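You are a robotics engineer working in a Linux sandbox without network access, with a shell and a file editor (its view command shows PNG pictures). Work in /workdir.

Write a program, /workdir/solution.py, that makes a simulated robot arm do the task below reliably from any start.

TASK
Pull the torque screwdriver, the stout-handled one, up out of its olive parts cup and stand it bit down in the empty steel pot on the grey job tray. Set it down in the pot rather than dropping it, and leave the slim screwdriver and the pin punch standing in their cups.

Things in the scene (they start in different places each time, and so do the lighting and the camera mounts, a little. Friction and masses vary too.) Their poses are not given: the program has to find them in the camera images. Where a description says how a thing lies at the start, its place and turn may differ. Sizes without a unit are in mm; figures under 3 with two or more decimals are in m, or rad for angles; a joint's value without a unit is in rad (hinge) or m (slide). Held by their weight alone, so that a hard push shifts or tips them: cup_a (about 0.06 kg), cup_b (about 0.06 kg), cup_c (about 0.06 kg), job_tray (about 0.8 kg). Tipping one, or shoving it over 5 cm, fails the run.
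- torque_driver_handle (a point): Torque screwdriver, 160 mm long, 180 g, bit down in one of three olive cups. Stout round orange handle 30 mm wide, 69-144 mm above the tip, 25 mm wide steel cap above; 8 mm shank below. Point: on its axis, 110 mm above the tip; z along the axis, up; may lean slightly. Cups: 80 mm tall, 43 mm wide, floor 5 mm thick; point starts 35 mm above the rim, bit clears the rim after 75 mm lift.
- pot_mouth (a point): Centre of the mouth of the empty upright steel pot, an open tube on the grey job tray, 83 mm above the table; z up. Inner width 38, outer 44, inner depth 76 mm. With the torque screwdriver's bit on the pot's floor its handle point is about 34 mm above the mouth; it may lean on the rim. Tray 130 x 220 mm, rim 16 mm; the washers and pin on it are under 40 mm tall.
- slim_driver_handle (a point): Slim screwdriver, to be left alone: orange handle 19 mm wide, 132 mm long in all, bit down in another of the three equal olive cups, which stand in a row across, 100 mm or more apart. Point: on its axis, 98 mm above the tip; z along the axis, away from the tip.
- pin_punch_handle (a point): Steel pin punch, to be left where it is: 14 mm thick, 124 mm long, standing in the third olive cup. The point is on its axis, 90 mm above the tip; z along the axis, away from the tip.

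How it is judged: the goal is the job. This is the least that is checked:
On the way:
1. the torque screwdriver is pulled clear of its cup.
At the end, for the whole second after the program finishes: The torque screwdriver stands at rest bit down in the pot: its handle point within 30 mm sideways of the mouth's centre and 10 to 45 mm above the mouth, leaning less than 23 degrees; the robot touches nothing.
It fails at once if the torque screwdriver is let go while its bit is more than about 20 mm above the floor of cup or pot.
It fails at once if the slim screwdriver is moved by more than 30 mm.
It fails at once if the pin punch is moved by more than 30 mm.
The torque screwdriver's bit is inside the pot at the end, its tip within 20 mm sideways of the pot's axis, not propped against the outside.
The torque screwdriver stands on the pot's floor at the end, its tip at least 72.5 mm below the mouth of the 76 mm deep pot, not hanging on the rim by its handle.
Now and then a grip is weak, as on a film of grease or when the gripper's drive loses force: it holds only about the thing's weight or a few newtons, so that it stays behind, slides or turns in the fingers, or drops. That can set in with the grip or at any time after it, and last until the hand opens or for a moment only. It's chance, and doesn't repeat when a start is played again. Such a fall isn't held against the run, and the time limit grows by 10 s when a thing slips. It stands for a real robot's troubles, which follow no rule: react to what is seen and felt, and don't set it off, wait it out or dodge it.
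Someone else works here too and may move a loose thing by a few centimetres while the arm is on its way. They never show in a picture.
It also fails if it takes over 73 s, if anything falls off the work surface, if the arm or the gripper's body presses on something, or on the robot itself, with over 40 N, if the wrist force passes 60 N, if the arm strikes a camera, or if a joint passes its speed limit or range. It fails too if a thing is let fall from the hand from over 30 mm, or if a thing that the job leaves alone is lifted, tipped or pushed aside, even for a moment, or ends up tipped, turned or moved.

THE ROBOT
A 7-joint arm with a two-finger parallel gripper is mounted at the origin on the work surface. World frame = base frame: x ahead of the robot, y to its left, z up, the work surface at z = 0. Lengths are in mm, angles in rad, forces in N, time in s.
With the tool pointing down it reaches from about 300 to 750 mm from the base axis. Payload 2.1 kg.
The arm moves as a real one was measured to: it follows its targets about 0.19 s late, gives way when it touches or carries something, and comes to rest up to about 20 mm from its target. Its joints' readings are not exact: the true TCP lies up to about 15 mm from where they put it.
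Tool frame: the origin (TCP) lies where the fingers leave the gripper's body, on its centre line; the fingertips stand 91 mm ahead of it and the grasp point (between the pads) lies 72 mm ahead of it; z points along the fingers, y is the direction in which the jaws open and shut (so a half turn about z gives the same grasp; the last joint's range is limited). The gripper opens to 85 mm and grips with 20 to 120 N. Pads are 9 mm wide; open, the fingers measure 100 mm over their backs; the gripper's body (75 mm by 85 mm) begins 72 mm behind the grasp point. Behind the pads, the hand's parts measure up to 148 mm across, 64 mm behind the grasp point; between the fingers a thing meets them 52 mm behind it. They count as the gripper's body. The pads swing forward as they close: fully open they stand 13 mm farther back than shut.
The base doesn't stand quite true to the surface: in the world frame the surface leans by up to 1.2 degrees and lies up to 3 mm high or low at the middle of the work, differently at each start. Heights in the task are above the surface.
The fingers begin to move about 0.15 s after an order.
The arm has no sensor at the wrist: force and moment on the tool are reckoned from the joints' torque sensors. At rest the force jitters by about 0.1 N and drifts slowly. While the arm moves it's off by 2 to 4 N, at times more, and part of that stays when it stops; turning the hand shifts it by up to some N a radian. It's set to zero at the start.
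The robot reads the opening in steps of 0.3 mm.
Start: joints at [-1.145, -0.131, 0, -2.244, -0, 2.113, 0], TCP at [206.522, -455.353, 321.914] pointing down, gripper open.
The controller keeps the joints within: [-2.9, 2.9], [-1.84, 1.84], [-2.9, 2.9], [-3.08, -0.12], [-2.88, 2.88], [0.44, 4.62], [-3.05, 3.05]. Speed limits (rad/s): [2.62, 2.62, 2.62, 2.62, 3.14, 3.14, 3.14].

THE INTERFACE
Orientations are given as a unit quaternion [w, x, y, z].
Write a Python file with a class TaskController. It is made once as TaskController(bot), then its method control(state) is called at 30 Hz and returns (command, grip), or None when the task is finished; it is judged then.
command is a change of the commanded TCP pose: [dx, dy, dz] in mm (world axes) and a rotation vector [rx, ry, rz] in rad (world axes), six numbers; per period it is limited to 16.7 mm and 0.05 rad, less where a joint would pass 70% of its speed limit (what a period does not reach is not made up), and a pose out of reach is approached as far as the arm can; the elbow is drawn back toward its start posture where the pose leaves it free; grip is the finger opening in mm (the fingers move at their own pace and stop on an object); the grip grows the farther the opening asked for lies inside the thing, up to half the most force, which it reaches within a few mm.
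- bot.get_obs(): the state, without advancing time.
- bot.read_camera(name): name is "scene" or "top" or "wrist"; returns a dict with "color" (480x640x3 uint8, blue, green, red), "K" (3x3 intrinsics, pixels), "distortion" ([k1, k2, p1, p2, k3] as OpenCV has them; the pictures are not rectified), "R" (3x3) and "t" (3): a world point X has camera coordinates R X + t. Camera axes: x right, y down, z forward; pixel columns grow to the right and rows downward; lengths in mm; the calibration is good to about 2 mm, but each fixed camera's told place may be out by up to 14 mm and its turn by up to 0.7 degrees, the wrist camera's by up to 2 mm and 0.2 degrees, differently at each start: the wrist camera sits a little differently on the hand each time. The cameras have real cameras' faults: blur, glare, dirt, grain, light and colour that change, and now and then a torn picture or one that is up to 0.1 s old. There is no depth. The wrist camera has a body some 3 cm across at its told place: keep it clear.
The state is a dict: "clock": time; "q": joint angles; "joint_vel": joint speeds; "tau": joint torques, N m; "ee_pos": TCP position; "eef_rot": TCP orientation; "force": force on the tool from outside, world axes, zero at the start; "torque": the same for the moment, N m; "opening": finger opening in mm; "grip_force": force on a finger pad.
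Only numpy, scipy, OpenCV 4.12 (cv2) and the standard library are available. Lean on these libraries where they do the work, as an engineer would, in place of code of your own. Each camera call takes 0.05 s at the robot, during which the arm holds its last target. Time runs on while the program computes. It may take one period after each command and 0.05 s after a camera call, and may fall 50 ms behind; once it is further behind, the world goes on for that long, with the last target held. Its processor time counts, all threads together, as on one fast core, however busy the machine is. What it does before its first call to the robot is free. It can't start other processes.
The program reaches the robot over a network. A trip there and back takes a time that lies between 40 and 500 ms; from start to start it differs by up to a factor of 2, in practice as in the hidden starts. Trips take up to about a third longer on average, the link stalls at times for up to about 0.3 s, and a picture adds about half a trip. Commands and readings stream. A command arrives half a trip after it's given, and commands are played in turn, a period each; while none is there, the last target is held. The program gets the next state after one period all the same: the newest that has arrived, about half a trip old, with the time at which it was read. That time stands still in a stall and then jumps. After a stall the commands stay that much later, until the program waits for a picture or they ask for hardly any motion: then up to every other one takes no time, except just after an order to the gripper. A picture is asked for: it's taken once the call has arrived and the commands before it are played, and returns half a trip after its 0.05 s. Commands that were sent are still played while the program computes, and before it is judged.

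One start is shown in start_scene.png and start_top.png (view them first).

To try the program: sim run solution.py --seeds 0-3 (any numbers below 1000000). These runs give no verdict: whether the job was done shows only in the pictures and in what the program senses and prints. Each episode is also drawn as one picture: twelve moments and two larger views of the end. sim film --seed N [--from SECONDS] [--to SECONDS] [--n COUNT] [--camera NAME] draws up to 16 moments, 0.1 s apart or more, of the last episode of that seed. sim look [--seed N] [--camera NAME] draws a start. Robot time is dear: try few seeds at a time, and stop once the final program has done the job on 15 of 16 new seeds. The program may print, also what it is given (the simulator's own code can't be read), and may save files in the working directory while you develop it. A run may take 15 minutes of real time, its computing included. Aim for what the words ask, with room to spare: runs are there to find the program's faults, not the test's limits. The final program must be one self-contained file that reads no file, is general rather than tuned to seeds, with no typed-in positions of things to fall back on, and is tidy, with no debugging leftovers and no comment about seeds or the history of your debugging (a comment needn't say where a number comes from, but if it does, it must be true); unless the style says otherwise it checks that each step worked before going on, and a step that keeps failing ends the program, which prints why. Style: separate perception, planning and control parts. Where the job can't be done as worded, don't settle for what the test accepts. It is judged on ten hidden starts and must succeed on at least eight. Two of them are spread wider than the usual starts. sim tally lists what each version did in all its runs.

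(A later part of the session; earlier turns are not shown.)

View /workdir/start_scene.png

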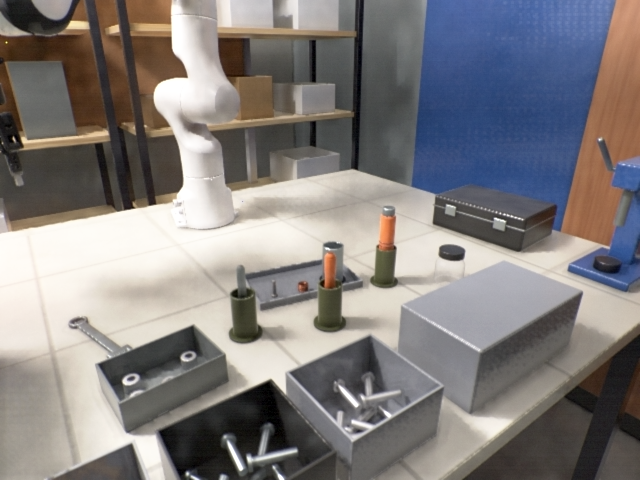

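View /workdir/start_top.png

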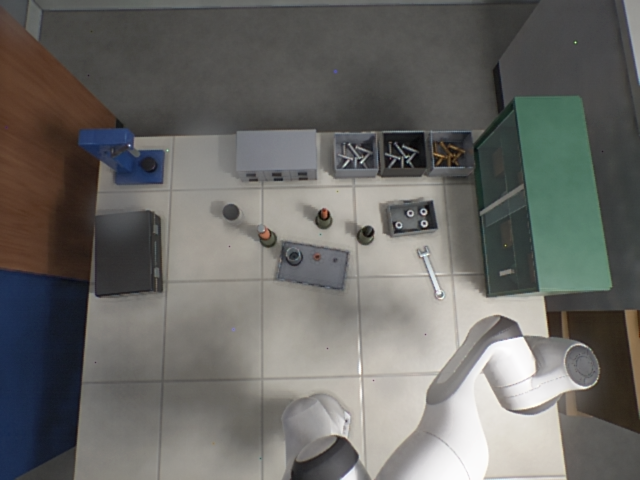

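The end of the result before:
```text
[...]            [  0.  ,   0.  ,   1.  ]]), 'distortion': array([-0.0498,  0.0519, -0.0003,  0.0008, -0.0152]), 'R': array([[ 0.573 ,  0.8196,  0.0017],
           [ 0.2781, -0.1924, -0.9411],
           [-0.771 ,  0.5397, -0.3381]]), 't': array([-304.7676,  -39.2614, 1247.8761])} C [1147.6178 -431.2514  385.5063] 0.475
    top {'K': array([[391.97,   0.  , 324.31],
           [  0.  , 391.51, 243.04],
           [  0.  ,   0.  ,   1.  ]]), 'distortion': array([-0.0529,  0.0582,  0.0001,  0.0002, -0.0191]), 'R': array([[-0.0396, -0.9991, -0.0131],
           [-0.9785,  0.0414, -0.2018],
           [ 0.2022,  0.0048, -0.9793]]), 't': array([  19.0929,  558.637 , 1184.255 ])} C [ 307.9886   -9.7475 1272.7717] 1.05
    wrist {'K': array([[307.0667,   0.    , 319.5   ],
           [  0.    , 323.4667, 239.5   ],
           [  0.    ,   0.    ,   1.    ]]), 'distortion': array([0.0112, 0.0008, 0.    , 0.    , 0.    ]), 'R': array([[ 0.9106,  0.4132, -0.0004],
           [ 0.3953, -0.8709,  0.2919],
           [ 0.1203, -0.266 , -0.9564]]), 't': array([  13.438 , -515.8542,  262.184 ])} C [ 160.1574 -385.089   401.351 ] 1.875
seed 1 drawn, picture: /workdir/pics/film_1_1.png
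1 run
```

```bash
cd /workdir; cat > dev/probe1.py <<'E'
import numpy as np, pickle, cv2, time, os
from scipy.spatial.transform import Rotation as Ro
np.set_printoptions(precision=2,suppress=True,linewidth=150)
def rot(q): return Ro.from_quat([q[1],q[2],q[3],q[0]])
DOWN=Ro.from_euler('x',np.pi)
class TaskController:
    def __init__(s,bot):
        s.bot=bot; s.g=None; s.log=[]; s.pics=[]
    def control(s,st):
        s.st=st
        if s.g is None:
            s.p=st['ee_pos'].copy(); s.r=rot(st['eef_rot']); s.g=s.run()
        s.log.append(dict(st,cp=s.p.copy(),cr=s.r.as_quat()))
        try: return next(s.g)
        except StopIteration:
            n=len([f for f in os.listdir('data') if f.startswith('p1_')])
            pickle.dump((s.log,s.pics),open(f'data/p1_{n}.pkl','wb')); return None
    def pic(s,c):
        im=s.bot.read_camera(c); im['name']=c; im['st']=s.bot.get_obs(); s.pics.append(im)
    def move(s,p,r,T,w=25):
        p0,r0=s.p.copy(),s.r; dv=(r*r0.inv()).as_rotvec(); n=int(T*30)
        for i in range(1,n+1):
            u=i/n; u=u**3*(10-15*u+6*u*u)
            pn=p0+u*(np.array(p)-p0); rn=Ro.from_rotvec(u*dv)*r0
            c=np.r_[pn-s.p,(rn*s.r.inv()).as_rotvec()]; s.p,s.r=pn,rn
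            yield c,s.grip
        for i in range(w): yield np.zeros(6),s.grip
        print(round(s.st['clock'],2),'err',s.st['ee_pos']-s.p,np.degrees((rot(s.st['eef_rot'])*s.r.inv()).as_rotvec()),'F',s.st['force'])
    def run(s):
        s.grip=85
        s.pic('scene'); s.pic('top')
        yield from s.move([500,-60,380],DOWN,2.5); s.pic('wrist')
        yield from s.move([520,100,380],DOWN,1.2); s.pic('wrist')
        yield from s.move([540,100,290],DOWN,1); s.pic('wrist')
        yield from s.move([590,0,290],DOWN,1); s.pic('wrist')
        for d in ([3,0,0],[3,0,0],[0,3,0],[0,3,0],[0,0,3],[-3,-3,-3]):
            yield from s.move(s.p+d,DOWN,.2,20)
        s.grip=30
        yield from s.move([590,-100,290],DOWN,1); s.pic('wrist'); s.pic('scene')
E
sim run dev/probe1.py --seeds 1-2
```

```text
seed 1: ran (23.02 s)
  peaks (forces smoothed over 0.04 s; joint_speed as a share of its limit): {'wrist_N': 1.13, 'joint_speed': 0.2}
  printed:
    4.39 err [-1.1   2.46 -4.46] [ 0.38 -1.24 -1.4 ] F [ 0.02  4.03 -1.27]
    7.18 err [-2.09  0.84 -4.37] [ 0.98 -1.04  0.94] F [1.61 3.51 0.05]
    9.78 err [-0.43  0.31 -2.79] [0.93 0.89 0.86] F [1.48 4.03 1.38]
    12.37 err [-3.28  1.04 -3.68] [ 0.28 -0.7  -1.31] F [0.74 3.52 0.57]
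    13.94 err [-4.    1.03 -2.64] [ 0.28 -0.9  -1.31] F [ 0.7   3.9  -0.29]
    14.81 err [-3.84  1.05 -2.73] [ 0.28 -1.02 -1.31] F [0.83 4.   0.12]
    15.67 err [-2.93 -1.42 -3.13] [ 0.28 -1.02 -1.25] F [0.32 3.77 0.05]
    16.52 err [-2.95 -1.43 -3.14] [ 0.28 -1.01 -0.96] F [ 0.43  3.29 -0.16]
    17.38 err [-1.95 -1.09 -4.19] [ 0.28 -1.11 -0.93] F [ 0.47  3.67 -0.53]
    18.24 err [ 1.16  1.91 -1.31] [ 0.28 -1.07 -0.93] F [0.71 3.41 0.14]
    20.11 err [-3.26  0.02 -3.06] [-0.54 -0.88 -1.14] F [ 0.87  3.59 -0.62]
seed 2: ran (21.8 s)
  peaks (forces smoothed over 0.04 s; joint_speed as a share of its limit): {'wrist_N': 1.15, 'joint_speed': 0.2}
  printed:
    4.2 err [-1.32  1.95 -4.16] [ 0.41 -1.25 -1.3 ] F [-0.57  0.2   1.34]
    6.73 err [-1.85 -0.1  -4.18] [ 1.01 -1.03  0.9 ] F [-0.19 -0.26 -0.65]
    9.2 err [-0.33  0.47 -3.1 ] [0.9  0.89 0.87] F [ 0.32 -0.37  0.02]
    11.58 err [-3.19  1.39 -3.45] [ 0.28 -0.74 -1.3 ] F [-1.01  0.66  0.41]
    12.97 err [-3.57  1.39 -2.8 ] [ 0.28 -0.91 -1.29] F [-1.32  0.12  0.75]
    13.88 err [-3.2   1.39 -3.03] [ 0.28 -1.02 -1.29] F [ 0.06  0.28 -0.17]
    14.75 err [-2.92 -1.04 -3.14] [ 0.28 -1.03 -1.24] F [ 0.6   0.26 -0.42]
    15.6 err [-2.94 -1.08 -3.13] [ 0.28 -1.03 -0.95] F [0.37 0.66 0.71]
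    16.44 err [-1.85 -1.06 -3.93] [ 0.28 -1.12 -0.95] F [ 0.77  0.94 -0.42]
    17.35 err [ 1.12  1.93 -1.45] [ 0.28 -1.05 -0.95] F [ 0.69  0.99 -0.15]
    19.18 err [-3.28  0.02 -3.03] [-0.54 -0.88 -1.14] F [-0.33  2.63 -0.09]
seed 1 drawn, picture: /workdir/pics/film_3_1.png
seed 2 drawn, picture: /workdir/pics/film_3_2.png
2 run
```

```bash
cd /workdir; cat > dev/show.py <<'E'
import pickle,cv2,numpy as np,sys
def sheet(ims,path,cols=3):
    while len(ims)%cols: ims.append(np.zeros_like(ims[0]))
    cv2.imwrite(path,np.vstack([np.hstack(ims[i:i+cols]) for i in range(0,len(ims),cols)]))
if __name__=='__main__':
    log,pics=pickle.load(open(sys.argv[1],'rb'))[:2]
    sheet([p['color'] for p in pics if p['name']=='wrist' or len(sys.argv)>3],sys.argv[2])
E
ls data; python3 dev/show.py data/p1_0.pkl pics/a.png;  python3 dev/show.py data/p1_1.pkl pics/b.png; python3 -c "import matplotlib"
```

View /workdir/pics/a.png

View /workdir/pics/b.png

```text
p1_0.pkl
p1_1.pkl
Traceback (most recent call last):
  File "<string>", line 1, in <module>
    import matplotlib
ModuleNotFoundError: No module named 'matplotlib'
```

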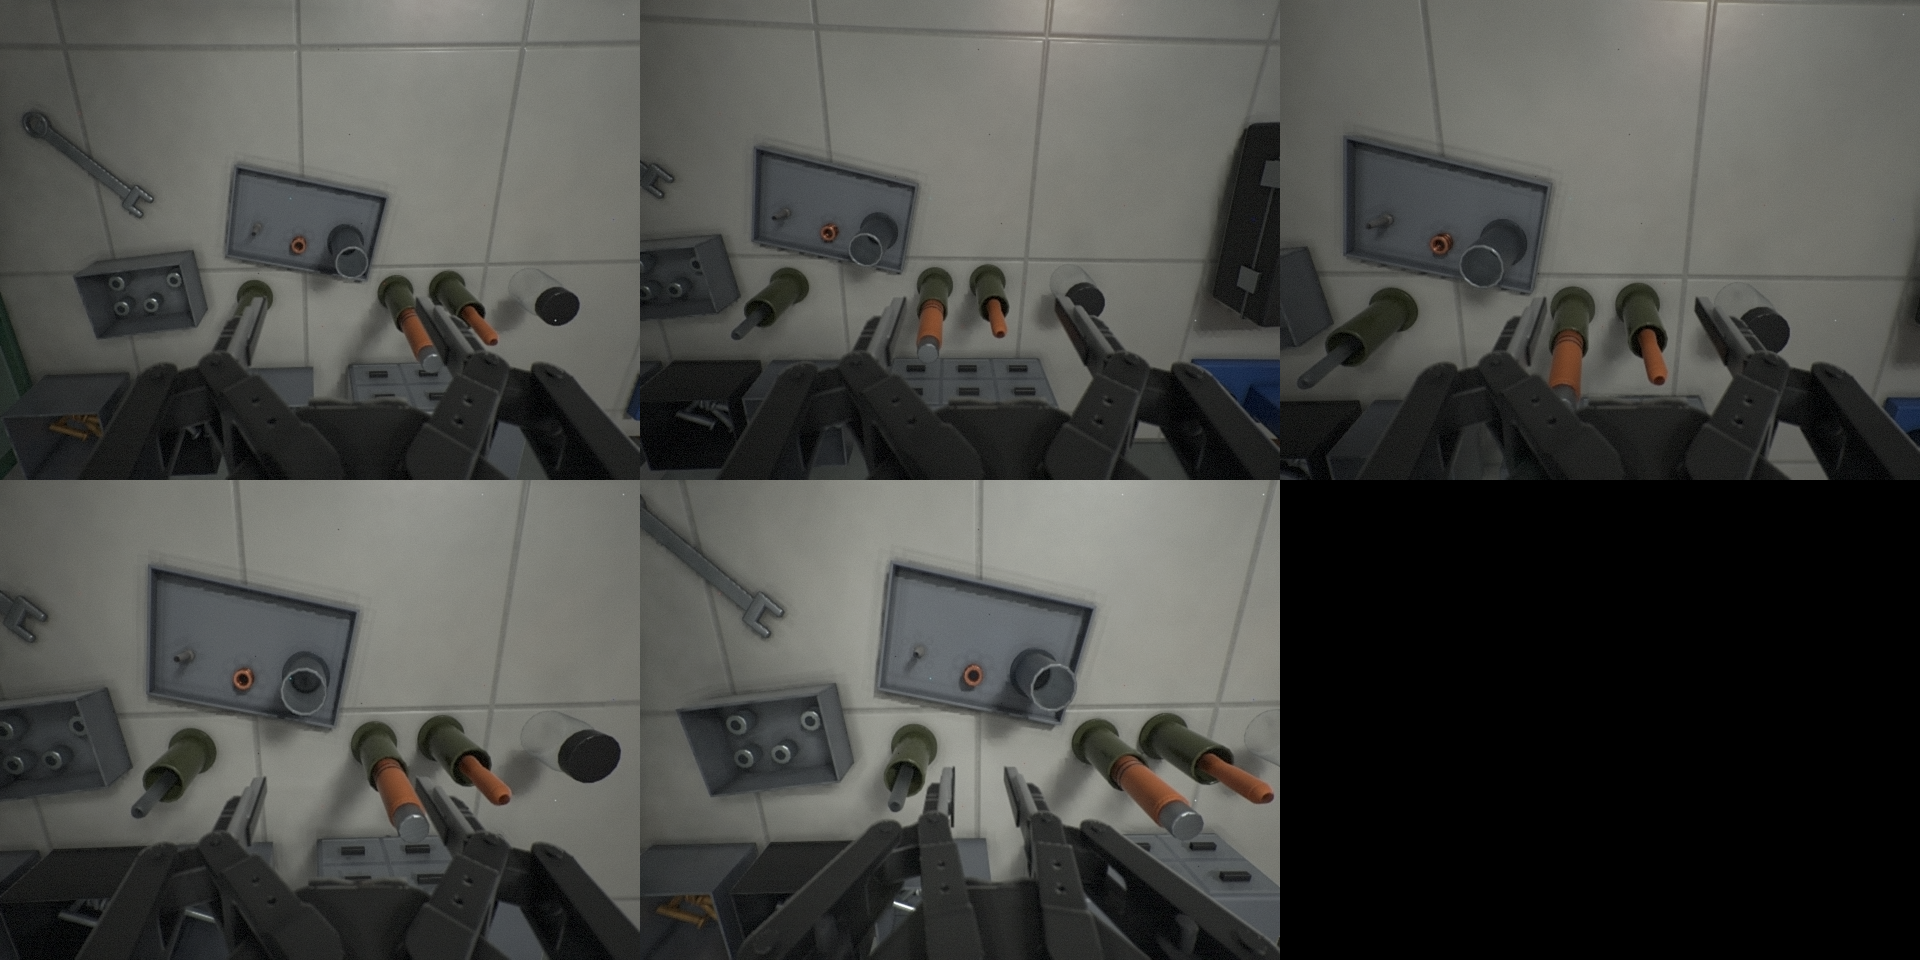

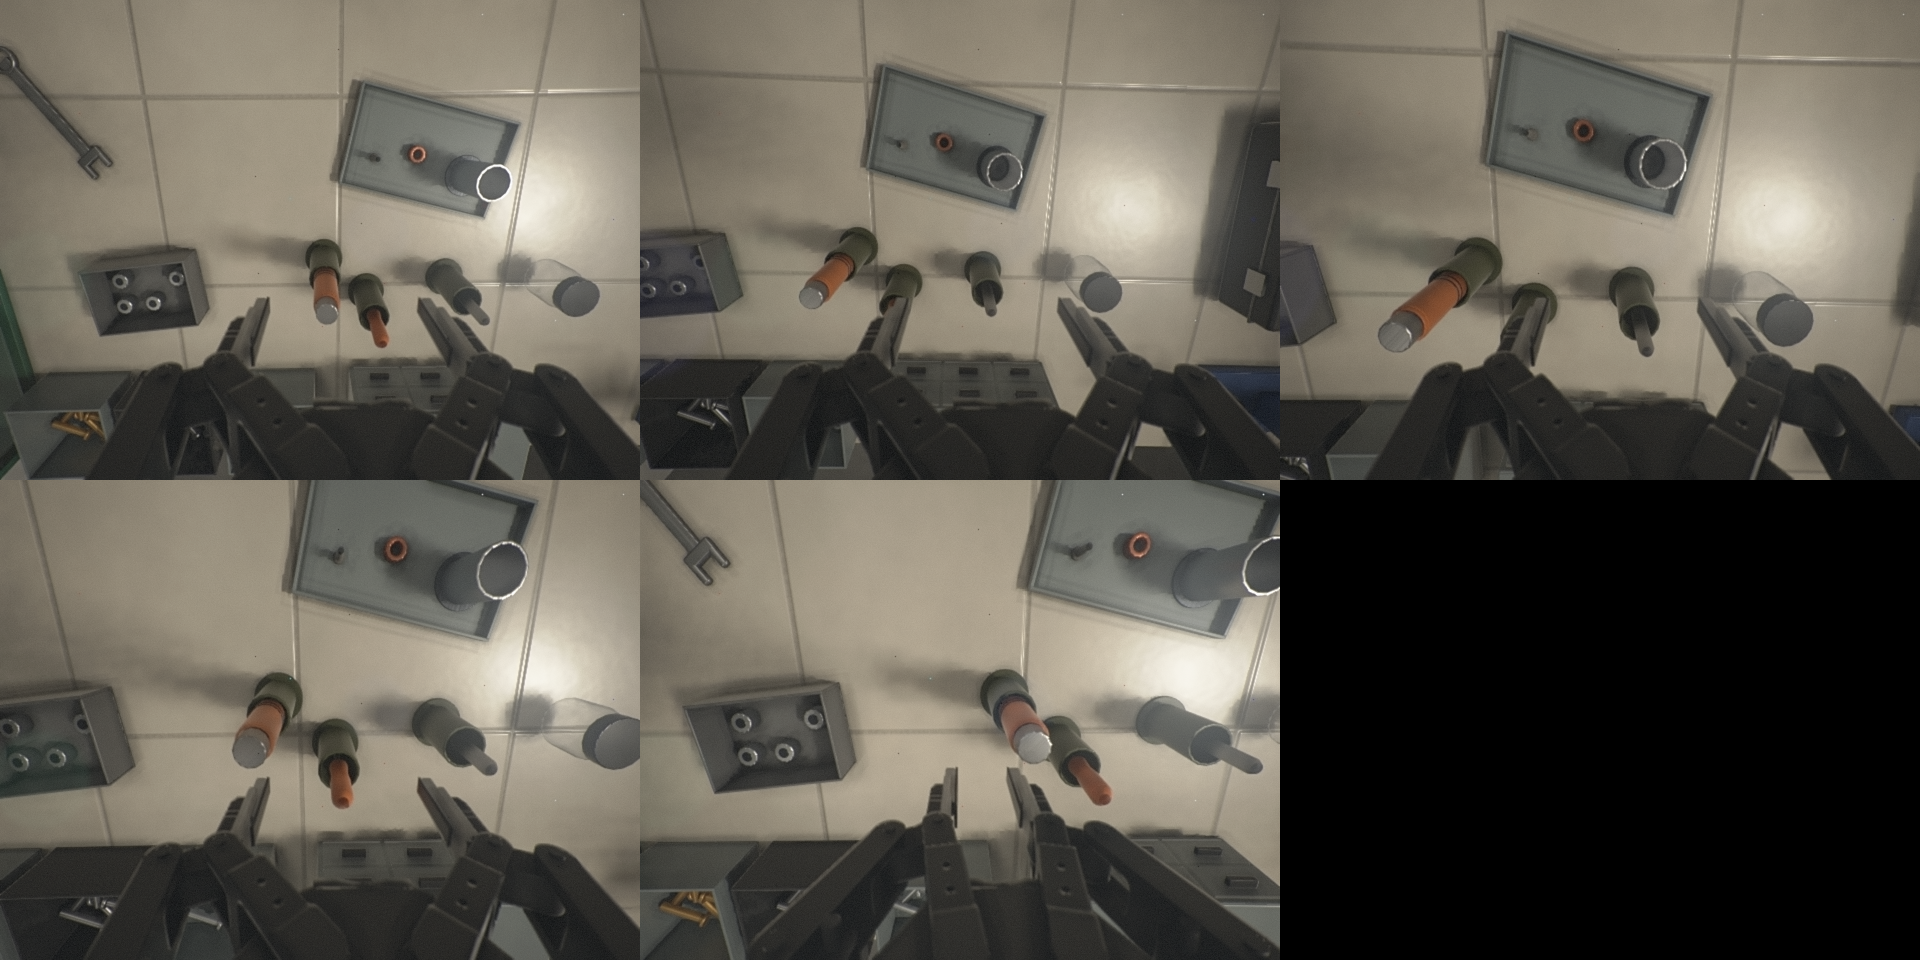

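```bash
cd /workdir; cat > dev/an1.py <<'E'
import pickle,cv2,numpy as np,sys
from scipy.spatial.transform import Rotation as Ro
sys.path.insert(0,'dev'); from show import sheet
np.set_printoptions(precision=2,suppress=True,linewidth=170)
def rot(q): return Ro.from_quat([q[1],q[2],q[3],q[0]])
for n in (0,1):
    log,pics=pickle.load(open(f'data/p1_{n}.pkl','rb'))
    for p in pics:
        if p['name']!='wrist': continue
        T=rot(p['st']['eef_rot']); C=-p['R'].T@p['t']
        print(p['st']['clock'],T.inv().apply(C-p['st']['ee_pos']),Ro.from_matrix(T.inv().as_matrix()@p['R'].T).as_euler('xyz',degrees=True),p['st']['opening'])
for l in log[:200:4]: print(round(l['clock'],2),l['cp'],l['ee_pos']-l['cp'],l['force'],l['q'])
A=pickle.load(open('data/p1_0.pkl','rb'))[1];B=pics
def crop(p,x,y): return cv2.resize(p['color'][y-75:y+75,x-75:x+75],None,fx=4,fy=4,interpolation=cv2.INTER_CUBIC)
sheet([crop(A[5],305,205),crop(A[5],395,305),crop(B[4],380,160),crop(B[5],270,230),crop(B[6],385,230),crop(B[5],485,95)],'pics/a.png')
E
python3 dev/an1.py
```

View /workdir/pics/a.png

```text
5.175 [-83.55  12.92 -81.64] [-17.27  -0.07 -89.91] 85.008
7.95 [-83.55  13.19 -81.64] [-17.28  -0.04 -90.01] 85.008
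10.55 [-83.53  13.23 -81.6 ] [-17.26  -0.   -90.01] 85.008
13.05 [-83.54  13.2  -81.57] [-17.26  -0.02 -90.01] 85.008
20.8 [-83.62  13.63 -81.6 ] [-17.27  -0.03 -89.96] 30.096
4.7167 [-83.54  12.96 -81.61] [-17.27  -0.05 -89.92] 85.008
7.35 [-83.55  13.19 -81.63] [-17.28  -0.04 -90.01] 85.008
9.7833 [-83.53  13.23 -81.61] [-17.26  -0.   -90.01] 85.008
12.1167 [-83.53  13.19 -81.57] [-17.26  -0.02 -90.01] 85.008
19.8167 [-83.61  13.58 -81.59] [-17.26  -0.03 -89.97] 30.096
0.0 [ 206.53 -455.33  319.34] [0. 0. 0.] [0. 0. 0.] [-1.14 -0.13  0.   -2.24 -0.    2.11  0.  ]
0.99 [ 206.94 -454.78  319.42] [-0.42 -0.55 -0.09] [ 0.1   0.01 -0.13] [-1.15 -0.13  0.   -2.24  0.    2.11 -0.  ]
1.12 [ 209.54 -451.27  319.96] [-3.04 -4.07 -0.62] [-0.06 -0.07 -0.04] [-1.15 -0.13 -0.   -2.24 -0.    2.11  0.  ]
1.26 [ 215.85 -442.77  321.26] [ -9.34 -12.56  -1.93] [ 0.02 -0.12  0.12] [-1.15 -0.13 -0.   -2.24 -0.    2.11 -0.  ]
1.34 [ 226.68 -428.18  323.5 ] [-20.16 -27.14  -4.17] [ 0.01 -0.08  0.04] [-1.15 -0.13  0.   -2.24  0.    2.11 -0.  ]
1.53 [ 242.29 -407.15  326.73] [-35.69 -48.14  -7.39] [-0.07 -0.27 -0.02] [-1.14 -0.13 -0.   -2.24 -0.    2.11 -0.  ]
1.67 [ 262.44 -380.01  330.9 ] [-53.68 -74.17 -11.7 ] [-1.56 -1.36  0.23] [-1.14 -0.13  0.   -2.24 -0.    2.11 -0.  ]
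1.78 [ 286.49 -347.61  335.87] [ -71.91 -102.92  -17.57] [-2.06 -1.38 -0.99] [-1.13 -0.13  0.   -2.25 -0.    2.11 -0.  ]
1.93 [ 313.49 -311.25  341.45] [ -85.64 -128.15  -23.68] [-0.77 -1.35 -0.32] [-1.11 -0.14  0.02 -2.26 -0.    2.11 -0.  ]
2.05 [ 342.27 -272.47  347.4 ] [ -97.82 -150.07  -27.71] [-0.81 -3.39 -0.78] [-1.08 -0.16  0.04 -2.28  0.    2.11 -0.01]
2.18 [ 371.55 -233.03  353.45] [-104.88 -163.68  -29.42] [-0.95 -2.22  0.35] [-1.05 -0.2   0.07 -2.31  0.01  2.11 -0.03]
2.33 [ 400.01 -194.7   359.33] [-104.32 -164.47  -28.5 ] [-0.62 -1.74  0.29] [-0.99 -0.24  0.1  -2.34  0.02  2.09 -0.05]
2.45 [ 426.37 -159.19  364.78] [-106.22 -166.45  -28.07] [-0.58 -0.88 -1.23] [-0.94 -0.28  0.14 -2.36  0.04  2.08 -0.06]
2.6 [ 449.52 -128.    369.57] [ -96.97 -151.37  -25.28] [-0.33 -1.77  0.72] [-0.86 -0.31  0.18 -2.37  0.06  2.06 -0.08]
2.73 [ 468.58 -102.32  373.51] [ -88.66 -134.85  -24.16] [ 1.64 -0.67 -0.28] [-0.79 -0.33  0.22 -2.37  0.07  2.05 -0.09]
2.87 [483.   -82.9  376.49] [ -78.79 -113.23  -23.62] [-0.29 -0.26 -1.3 ] [-0.73 -0.33  0.26 -2.36  0.08  2.05 -0.1 ]
3.0 [492.66 -69.89 378.48] [-67.26 -88.92 -18.98] [-0.34 -0.74  0.41] [-0.66 -0.33  0.29 -2.34  0.09  2.04 -0.11]
3.13 [497.94 -62.78 379.57] [-52.87 -63.77 -12.85] [-0.21  0.46  0.16] [-0.61 -0.31  0.31 -2.3   0.09  2.03 -0.12]
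3.27 [499.82 -60.24 379.96] [-35.96 -38.62  -8.22] [ 0.02 -0.32 -0.03] [-0.56 -0.28  0.33 -2.26  0.09  2.02 -0.13]
3.38 [500. -60. 380.] [-24.98 -23.82  -6.39] [0.88 0.08 0.32] [-0.53 -0.26  0.34 -2.23  0.09  2.01 -0.14]
3.49 [500. -60. 380.] [-14.7  -11.06  -5.29] [-0.33 -1.03  0.6 ] [-0.51 -0.23  0.34 -2.2   0.09  2.01 -0.14]
3.64 [500. -60. 380.] [-5.99 -1.15 -4.82] [ 0.03 -0.24  1.15] [-0.48 -0.21  0.34 -2.18  0.08  2.   -0.15]
3.8 [500. -60. 380.] [-1.83  3.12 -4.77] [-0.71 -0.05  1.18] [-0.47 -0.19  0.33 -2.16  0.08  2.   -0.15]
3.93 [500. -60. 380.] [-1.1   3.05 -4.62] [-1.    0.16  1.12] [-0.45 -0.19  0.32 -2.16  0.07  2.   -0.15]
4.05 [500. -60. 380.] [-1.16  2.31 -4.4 ] [-0.42 -0.02  1.06] [-0.44 -0.19  0.3  -2.16  0.07  2.   -0.15]
4.2 [500. -60. 380.] [-1.32  1.95 -4.16] [-0.57  0.2   1.34] [-0.42 -0.19  0.29 -2.16  0.07  2.   -0.15]
4.73 [500.23 -58.15 380.  ] [-1.64  0.11 -4.07] [0.61 0.65 1.97] [-0.38 -0.19  0.24 -2.16  0.06  2.   -0.15]
5.0 [501.53 -47.77 380.  ] [ -2.93 -10.17  -4.14] [0.77 0.69 1.74] [-0.37 -0.19  0.24 -2.16  0.06  2.   -0.15]
5.12 [504.2  -26.42 380.  ] [ -5.58 -31.51  -4.12] [0.89 0.48 1.77] [-0.37 -0.19  0.24 -2.16  0.06  2.   -0.15]
5.28 [507.93   3.47 380.  ] [ -9.3  -61.16  -4.09] [0.52 0.22 2.01] [-0.37 -0.19  0.23 -2.16  0.06  2.   -0.15]
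5.42 [512.07  36.53 380.  ] [-13.07 -91.11  -4.15] [-0.42 -0.22  2.13] [-0.36 -0.19  0.23 -2.16  0.06  2.   -0.15]
5.53 [515.8   66.42 380.  ] [ -15.79 -112.95   -4.25] [-1.02 -0.8   0.02] [-0.34 -0.18  0.23 -2.16  0.06  2.   -0.14]
5.66 [518.47  87.77 380.  ] [ -16.03 -114.92   -4.17] [-0.09 -1.67  0.02] [-0.3  -0.18  0.23 -2.16  0.06  2.   -0.11]
5.81 [519.77  98.15 380.  ] [-13.42 -91.34  -3.88] [-0.59 -1.02  0.53] [-0.26 -0.17  0.25 -2.15  0.06  2.   -0.05]
5.94 [520. 100. 380.] [-10.35 -58.24  -3.59] [-0.09  0.79  0.36] [-0.21 -0.16  0.28 -2.13  0.06  2.    0.02]
6.08 [520. 100. 380.] [ -7.7  -26.22  -3.49] [ 0.15  1.86 -0.44] [-0.17 -0.14  0.3  -2.11  0.06  2.    0.08]
6.21 [520. 100. 380.] [-5.8  -8.95 -3.62] [0.16 0.14 0.01] [-0.14 -0.13  0.3  -2.09  0.06  2.    0.12]
6.33 [520. 100. 380.] [-4.   -0.79 -3.9 ] [ 1.56 -1.3  -0.6 ] [-0.13 -0.12  0.3  -2.08  0.05  1.99  0.13]
6.47 [520. 100. 380.] [-2.66  1.56 -4.31] [-0.1  -0.95 -0.65] [-0.12 -0.11  0.3  -2.08  0.05  1.99  0.14]
6.56 [520. 100. 380.] [-2.22  1.13 -4.37] [-0.3  -1.01 -0.47] [-0.11 -0.11  0.29 -2.08  0.05  1.99  0.14]
6.7 [520. 100. 380.] [-1.88  0.04 -4.22] [-0.15 -0.42 -0.58] [-0.1  -0.11  0.28 -2.07  0.05  1.99  0.14]
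7.44 [520.17 100.   379.23] [-2.17  0.15 -3.25] [-0.16  0.02 -0.39] [-0.05 -0.11  0.23 -2.07  0.04  1.99  0.14]
7.59 [521.73 100.   372.19] [-3.75  0.18  3.77] [-0.25  0.13 -0.34] [-0.05 -0.11  0.22 -2.07  0.04  1.99  0.14]
7.72 [525.23 100.   356.46] [-7.24  0.2  19.54] [-0.11  0.12 -0.56] [-0.05 -0.11  0.22 -2.07  0.04  1.99  0.14]
7.85 [530. 100. 335.] [-12.01   0.18  40.95] [-0.25  0.17 -0.43] [-0.04 -0.11  0.22 -2.07  0.04  1.99  0.14]
7.95 [534.77 100.   313.54] [-16.72   0.11  61.88] [-0.36 -0.13  0.22] [-0.04 -0.1   0.22 -2.07  0.04  1.99  0.14]
8.12 [538.27 100.   297.81] [-19.61  -0.23  71.24] [-0.68  0.7   2.4 ] [-0.03 -0.09  0.21 -2.07  0.04  1.99  0.15]
8.24 [539.83 100.   290.77] [-17.58  -0.31  67.38] [-1.36  0.93  1.57] [-0.02 -0.07  0.2  -2.08  0.03  2.01  0.15]
8.39 [540. 100. 290.] [-11.09  -0.42  44.52] [0.17 0.46 1.47] [-0.01 -0.03  0.19 -2.09  0.02  2.06  0.15]
8.53 [540. 100. 290.] [-6.07 -0.46 21.26] [-0.46  0.01 -0.05] [-0.    0.01  0.18 -2.11  0.02  2.11  0.16]
```

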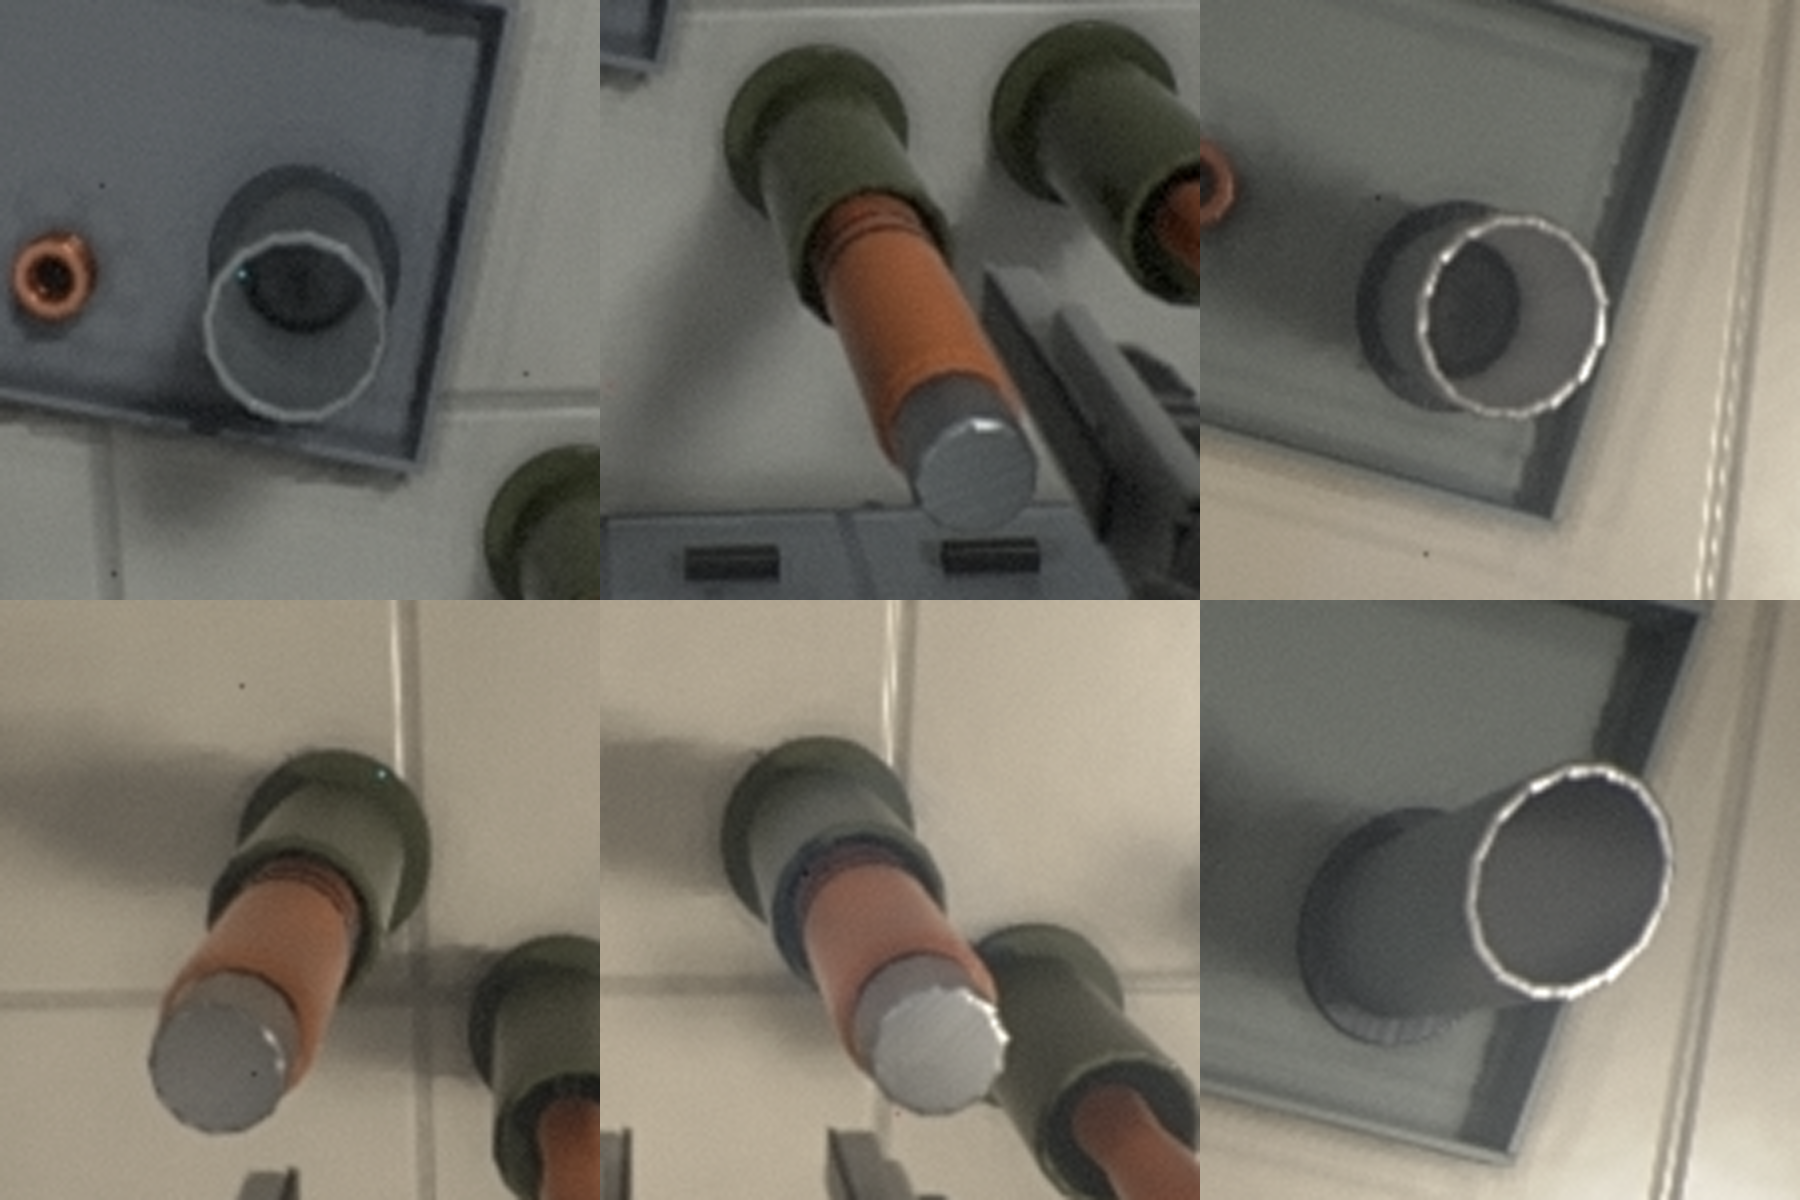

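```bash
cd /workdir; cat > dev/per.py <<'E'
import cv2, numpy as np
from functools import cached_property
from scipy import ndimage
from scipy.optimize import least_squares
UP=np.array([0.,0,1])
def unit(v): return v/np.linalg.norm(v,axis=-1,keepdims=True)
def sample(img,uv):
    uv=np.asarray(uv,np.float32)
    out=cv2.remap(img,uv.reshape(-1,uv.shape[-2],2),None,cv2.INTER_LINEAR,borderMode=cv2.BORDER_REPLICATE)
    return out.reshape(uv.shape[:-1]+img.shape[2:])
class View:
    def __init__(s,shot):
        s.K,s.R,s.t=shot['K'],shot['R'],shot['t']; s.eye=-s.R.T@s.t
        im=cv2.undistort(shot['color'],s.K,shot['distortion']).astype(np.float32)
        few=im[::8,::8].reshape(-1,3); lum=few.sum(1)
        white=np.median(few[lum>=np.percentile(lum,60)],axis=0)
        s.bgr=im*(160/white).astype(np.float32)
    def project(s,X):
        c=(X@s.R.T+s.t)@s.K.T
        return c[...,:2]/c[...,2:]
    def ray(s,uv): return unit(s.R.T@np.linalg.solve(s.K,[uv[0],uv[1],1.]))
    def on_level(s,uv,z):
        r=s.ray(uv); return s.eye+r*(z-s.eye[2])/r[2]
    @cached_property
    def orange(s):
        b,g,r=cv2.split(cv2.GaussianBlur(s.bgr,(0,0),.8))
        return (r-np.maximum(g,b))/(r+25)
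    @cached_property
    def feat(s):
        b,g,r=cv2.split(cv2.GaussianBlur(s.bgr,(0,0),.6))
        return cv2.merge([(b+g+r)/3,1.5*(r-g)])
def blobs(v,minarea=25):
    n,lab,st,cen=cv2.connectedComponentsWithStats((v.orange>0.17).astype(np.uint8))
    return [(cen[i],st[i],lab==i) for i in range(1,n) if st[i,4]>=minarea]
def outline(p,a,eye,parts):
    """p at 120 above tip"""
    d=eye-p; u=d-(d@a)*a; D=np.linalg.norm(u); u/=D; w=np.cross(a,u)
    P=[];T=[]
    for kind,h,r,lo,hi,n in parts:
        if kind=='arc':
            f=np.radians(np.linspace(lo,hi,n))[:,None]
            P.append(p+(h-120)*a+r*(np.cos(f)*u+np.sin(f)*w)); T.append(-np.sin(f)*u+np.cos(f)*w)
        else:
            f=h*np.arccos(min(r/D,.99)); hs=np.linspace(lo,hi,n)[:,None]
            P.append(p+(hs-120)*a+r*(np.cos(f)*u+np.sin(f)*w)); T.append(np.tile(h*a,(n,1)))
    return np.vstack(P),np.vstack(T)
def edges(v,P,T,reach):
    uv=v.project(P); t=unit(v.project(P+.1*T)-uv); n=np.c_[t[:,1],-t[:,0]]
    s=np.arange(-reach-.5,reach+.51,.5)
    g=uv[:,None]+s[None,:,None]*n[:,None]
    prof=sum(sample(v.feat,g+k*t[:,None]) for k in(-1,0,1))/3
    m=np.linalg.norm(prof[:,2:]-prof[:,:-2],axis=2); s=s[1:-1]
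    i=np.argmax(m*np.exp(-.5*(s/reach)**2),1); j=np.clip(i,1,len(s)-2); k=np.arange(len(j))
    l,c,r=m[k,j-1],m[k,j],m[k,j+1]
    off=s[j]+.25*np.clip((l-r)/np.minimum(l-2*c+r,-1e-6),-2,2)
    return uv+off[:,None]*n,n,(i==j)&(c>3)
ORANGE=[('side',1,15,84,138,14),('side',-1,15,84,138,14),('arc',144,12.5,-60,60,10)]
FULL=ORANGE+[('arc',160,12.5,100,260,14),('arc',160,12.5,-70,70,10)]
def fit(v,p0,a0,mask,coarse_bottom=('arc',72,15,-50,50,8),FULL=FULL):
    e1=unit(np.cross(a0,[0.01,1,0.02]));e2=np.cross(a0,e1)
    pose=lambda x:(p0+x[:3],unit(a0+(x[3]*e1+x[4]*e2)/100))
    m=mask.astype(np.uint8)
    sd=cv2.distanceTransform(1-m,cv2.DIST_L2,3)-cv2.distanceTransform(m,cv2.DIST_L2,3)
    def r1(x):
        uv=v.project(outline(*pose(x),v.eye,ORANGE+[coarse_bottom])[0])
        return np.r_[ndimage.map_coordinates(sd,uv.T[::-1],order=1,mode='nearest'),x[2]/8,x[3:]/6]
    x=least_squares(r1,np.zeros(5),loss='soft_l1',max_nfev=30).x
    for reach in (5,3,2):
        e,n,ok=edges(v,*outline(*pose(x),v.eye,FULL),reach)
        def r2(x):
            return np.r_[(((v.project(outline(*pose(x),v.eye,FULL)[0])-e)*n).sum(1))[ok],x[2]/60,x[3:]/30]
        o=least_squares(r2,x,loss='cauchy',f_scale=.5,max_nfev=15); x=o.x
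    return (*pose(x),np.sum(np.abs(o.fun[:-3])<.8)/len(ok),e[ok])
def ring_search(v,centre,half,z):
    c=np.arange(-half,half+1,1.5); X,Y=np.meshgrid(centre[0]+c,centre[1]+c)
    flat=sample(v.feat[...,0].copy(),v.project(np.dstack([X,Y,np.full_like(X,z)])))
    flat=np.log(flat+20); best=np.zeros_like(flat)
    H,W=flat.shape; acc={r:np.zeros_like(flat) for r in (19.3,20.5,21.7)}
    def sh(im,d): return cv2.warpAffine(im,np.float32([[1,0,-d[0]/1.5],[0,1,-d[1]/1.5]]),(W,H))
    for f in np.arange(12)*np.pi/12:
        d=np.array([np.cos(f),np.sin(f)])
        ridge=np.clip(flat-np.maximum(sh(flat,3.5*d),sh(flat,-3.5*d)),0,.12)/.12
        for r in acc: acc[r]+=sh(ridge,r*d)+sh(ridge,-r*d)
    sc=np.max(list(acc.values()),0)/24
    pk=np.argwhere((sc==cv2.dilate(sc,np.ones((15,15))))&(sc>.2)); pk=sorted(pk,key=lambda i:-sc[tuple(i)])[:4]
    return [(np.array([X[tuple(i)],Y[tuple(i)],z]),sc[tuple(i)]) for i in pk]
def ring_fit(v,c0,rad=20.5):
    f=np.arange(72)*np.pi/36; U=np.c_[np.cos(f),np.sin(f),0*f]; c=c0.copy(); g=v.feat[...,0].copy()
    for reach in (4,2.5):
        s=np.arange(-reach-3,reach+3.01,.25)
        prof=sample(g,v.project(c+(rad+s)[None,:,None]*U[:,None]))
        m=prof[:,12:-12]-np.maximum(prof[:,:-24],prof[:,24:]); m=ndimage.gaussian_filter1d(m,1.5,axis=1); s=s[12:-12]
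        i=m.argmax(1); ok=(m.max(1)>3)&(i>0)&(i<len(s)-1)
        e=v.project(c+(rad+s[i])[:,None]*U); rays=np.c_[e,np.ones(72)]@np.linalg.inv(v.K).T@v.R
        def r(c):
            X=v.eye+rays*((c[2]-v.eye[2])/rays[:,2:]); return np.r_[(np.linalg.norm(X-c,axis=1)-rad)[ok],(c[2]-c0[2])/60]
        o=least_squares(r,c,loss='cauchy',f_scale=.5); c=o.x
    return c,np.sum(np.abs(o.fun[:-1])<.8)/72,e[ok]
E
cat > dev/t1.py <<'E'
import sys,pickle,time; sys.path.insert(0,'dev')
from per import *; from show import sheet
np.set_printoptions(precision=2,suppress=True,linewidth=170)
out=[]
for n in (0,1):
    for p in pickle.load(open(f'data/p1_{n}.pkl','rb'))[1]:
        if p['name']!='wrist': continue
        v=View(p); print('--',v.eye); best=None
        for cen,st,m in blobs(v,60):
            t=time.time(); r=fit(v,v.on_level(cen,120),UP,m); print('  drv',st[4],r[0],r[1]*57.3,round(r[2],2),round(time.time()-t,3))
            if best is None or r[2]>best[2]: best=r
        t=time.time();c=ring_search(v,v.eye+[50,0,0],300,83);t=time.time()-t
        for x,s in c: print('  ring',x,round(s,2),ring_fit(v,x)[:2],round(t,2))
        c=v.project(best[0]).astype(int); im=cv2.resize(np.clip(v.bgr,0,255).astype(np.uint8),None,fx=4,fy=4)
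        for q in v.project(outline(best[0],best[1],v.eye,FULL)[0]): cv2.circle(im,tuple((q*4+1.5).round().astype(int)),2,(0,255,0),-1)
        for q in best[3]: cv2.circle(im,tuple((q*4+1.5).round().astype(int)),1,(255,0,0),-1)
        out.append(cv2.getRectSubPix(im,(400,400),tuple(map(float,c*4))))
sheet(out,'pics/a.png',5)
E
python3 dev/t1.py
```

View /workdir/pics/a.png

```text
-- [413.12 -70.33 455.59]
  drv 190 [525.23 -97.44 136.13] [ 2.75  8.09 56.66] 0.42 0.075
  drv 683 [636.5  130.15 120.  ] [-0.  -0.  57.3] 0.21 0.035
  drv 811 [641.74  45.11 120.09] [ 7.04  7.88 56.32] 0.48 0.046
  ring [568.12 -28.33  83.  ] 0.84 (array([570.11, -27.93,  80.06]), np.float64(0.9444444444444444)) 0.06
  ring [655.12 129.17  83.  ] 0.28 (array([662.39, 133.29,  73.21]), np.float64(0.20833333333333334)) 0.06
  ring [643.12 138.17  83.  ] 0.26 (array([634.47, 133.39,  96.34]), np.float64(0.25)) 0.06
  ring [ 583.12 -350.83   83.  ] 0.26 (array([ 566.46, -327.34,  116.92]), np.float64(0.125)) 0.06
-- [433.29  84.13 455.88]
  drv 224 [526.26 -43.64 151.06] [ 1.78  1.76 57.25] 0.27 0.063
  drv 588 [642.78 143.97 130.27] [-6.44 -2.97 56.86] 0.37 0.057
  drv 893 [661.74  56.18 124.39] [-16.12   2.06  54.95] 0.69 0.056
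  ring [570.29 -28.37  83.  ] 0.72 (array([569.26, -26.98,  87.23]), np.float64(1.0)) 0.04
  ring [760.79 -91.37  83.  ] 0.31 (array([747.55, -85.7 ,  99.17]), np.float64(0.3194444444444444)) 0.04
  ring [556.79 -85.37  83.  ] 0.23 (array([535.05, -65.09, 137.46]), np.float64(0.2222222222222222)) 0.04
  ring [759.29 355.63  83.  ] 0.22 (array([760.98, 357.5 ,  79.22]), np.float64(0.2361111111111111)) 0.04
-- [457.58  84.63 369.76]
  drv 355 [541.45 -46.19 106.19] [-1.78 -0.29 57.27] 0.34 0.055
  drv 1082 [647.28 146.41 110.18] [ 2.92 -3.14 57.14] 0.42 0.053
  drv 1682 [628.14  64.09 130.57] [13.34 -1.41 55.71] 0.48 0.05
  ring [569.08 -26.37  83.  ] 0.74 (array([568.27, -25.42,  86.62]), np.float64(0.9722222222222222)) 0.04
  ring [722.08 276.63  83.  ] 0.37 (array([739.55, 288.94,  64.88]), np.float64(0.2777777777777778)) 0.04
  ring [786.58 365.13  83.  ] 0.34 (array([777.75, 358.46,  89.35]), np.float64(0.2222222222222222)) 0.04
  ring [746.08 365.13  83.  ] 0.34 (array([758.44, 378.53,  70.14]), np.float64(0.1527777777777778)) 0.04
-- [502.07 -10.63 367.04]
  drv 346 [550.23 -77.66 125.14] [-5.27  9.12 56.32] 0.34 0.058
  drv 1254 [609.26 106.2  177.39] [-1.85 -9.85 56.42] 0.19 0.051
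  drv 1577 [652.68  58.3  113.63] [-1.57  0.85 57.27] 0.65 0.05
  ring [567.07 -25.63  83.  ] 0.88 (array([567.48, -25.79,  83.32]), np.float64(1.0)) 0.05
  ring [ 811.57 -291.13   83.  ] 0.39 (array([ 796.13, -280.42,   93.98]), np.float64(0.2777777777777778)) 0.05
  ring [784.57 170.87  83.  ] 0.38 (array([801.68, 180.87,  66.06]), np.float64(0.2777777777777778)) 0.05
  ring [831.07 167.87  83.  ] 0.32 (array([831.26, 167.08,  83.46]), np.float64(0.2638888888888889)) 0.05
-- [ 501.91 -109.96  367.35]
  drv 275 [ 554.91 -101.12  116.82] [-6.38 -3.26 56.85] 0.68 0.063
  drv 1610 [643.6  138.59 111.9 ] [ 7.76 -2.58 56.71] 0.27 0.047
  drv 2150 [654.92  61.43 110.34] [-3.19 -3.05 57.13] 0.56 0.048
  drv 75 [ 771.7  -405.47  122.27] [ 1.69 -4.9  57.07] 0.16 0.042
  ring [566.91 -25.96  83.  ] 0.66 (array([566.44, -25.54,  82.62]), np.float64(0.75)) 0.04
  ring [769.41  34.04  83.  ] 0.34 (array([796.14,  48.29,  55.52]), np.float64(0.2777777777777778)) 0.04
  ring [790.41  44.54  83.  ] 0.34 (array([770.68,  33.86, 103.24]), np.float64(0.2777777777777778)) 0.04
  ring [755.91 -10.96  83.  ] 0.33 (array([736.45, -19.26, 105.91]), np.float64(0.3055555555555556)) 0.04
-- [413.09 -70.32 455.61]
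  drv 138 [444.76  48.36  93.15] [ -7.23 -10.16  55.93] 0.63 0.052
  drv 562 [591.35 -63.18 109.91] [-0.25  0.82 57.29] 0.63 0.043
  drv 422 [658.47  11.4   87.55] [18.27 -0.93 54.3 ] 0.37 0.054
  ring [473.59 142.68  83.  ] 0.71 (array([474.11, 143.04,  83.16]), np.float64(1.0)) 0.04
  ring [628.09 124.68  83.  ] 0.25 (array([615.06, 115.03, 105.12]), np.float64(0.2361111111111111)) 0.04
  ring [ 604.09 -317.82   83.  ] 0.23 (array([ 608.02, -325.49,   72.9 ]), np.float64(0.20833333333333334)) 0.04
  ring [ 599.59 -329.82   83.  ] 0.21 (array([ 569.96, -283.45,  138.18]), np.float64(0.18055555555555555)) 0.04
-- [433.25  84.13 455.89]
  drv 65 [443.98  67.36 113.  ] [-2.91  0.38 57.22] 0.63 0.068
  drv 837 [585.89 -55.06 120.  ] [ 0.   0.  57.3] 0.29 0.015
  ring [475.75 144.13  83.  ] 0.79 (array([475.08, 144.96,  82.69]), np.float64(1.0)) 0.04
  ring [607.75 -16.37  83.  ] 0.21 (array([624.03, -25.24,  48.9 ]), np.float64(0.20833333333333334)) 0.04
  ring [496.75 180.13  83.  ] 0.2 (array([492.81, 172.56, 111.1 ]), np.float64(0.1527777777777778)) 0.04
-- [457.65  84.66 369.49]
  drv 199 [441.24  71.07 103.76] [ 1.28  0.06 57.29] 0.56 0.072
  drv 1816 [591.41 -61.67 111.25] [-1.19 -0.4  57.29] 0.6 0.046
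  ring [473.15 146.16  83.  ] 0.91 (array([473.43, 146.61,  82.61]), np.float64(1.0)) 0.04
  ring [764.15 273.66  83.  ] 0.26 (array([748.84, 264.71,  95.75]), np.float64(0.2222222222222222)) 0.04
  ring [597.65 -11.34  83.  ] 0.26 (array([592.77,  -7.5 ,  96.21]), np.float64(0.25)) 0.04
  ring [788.15  -2.34  83.  ] 0.25 (array([778.44,   2.16,  93.05]), np.float64(0.20833333333333334)) 0.04
-- [502.01 -10.3  367.07]
  drv 283 [449.46  58.61  56.2 ] [ 4.08  0.85 57.15] 0.29 0.064
  drv 841 [586.4  -59.24 130.43] [-4.22  1.61 57.12] 0.61 0.058
  drv 790 [619.44   6.05 154.94] [ 0.2   0.66 57.3 ] 0.31 0.049
  ring [472.51 145.7   83.  ] 0.81 (array([472.63, 146.95,  80.91]), np.float64(0.9722222222222222)) 0.04
  ring [ 814.51 -284.8    83.  ] 0.49 (array([ 838.72, -306.25,   60.41]), np.float64(0.3611111111111111)) 0.04
  ring [832.51 168.2   83.  ] 0.32 (array([820.47, 162.09,  90.13]), np.float64(0.2638888888888889)) 0.04
  ring [786.01 175.7   83.  ] 0.31 (array([798.92, 182.56,  70.93]), np.float64(0.20833333333333334)) 0.04
-- [ 501.89 -109.96  367.37]
  drv 205 [459.85  14.94 120.  ] [ 0.  -0.  57.3] 0.02 0.03
  drv 466 [576.88 -65.86 140.14] [ 1.8  -1.78 57.24] 0.58 0.048
  drv 760 [642.3    4.65 120.  ] [-0.   0.  57.3] 0.15 0.031
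  ring [472.39 143.54  83.  ] 0.61 (array([472.04, 146.38,  80.31]), np.float64(0.625)) 0.04
  ring [ 713.89 -136.96   83.  ] 0.37 (array([ 712.07, -136.64,   85.5 ]), np.float64(0.2638888888888889)) 0.04
  ring [437.89 119.54  83.  ] 0.32 (array([444.89,  96.66, 109.83]), np.float64(0.25)) 0.04
  ring [757.39  -6.46  83.  ] 0.29 (array([736.65, -15.36, 107.26]), np.float64(0.3194444444444444)) 0.04
```

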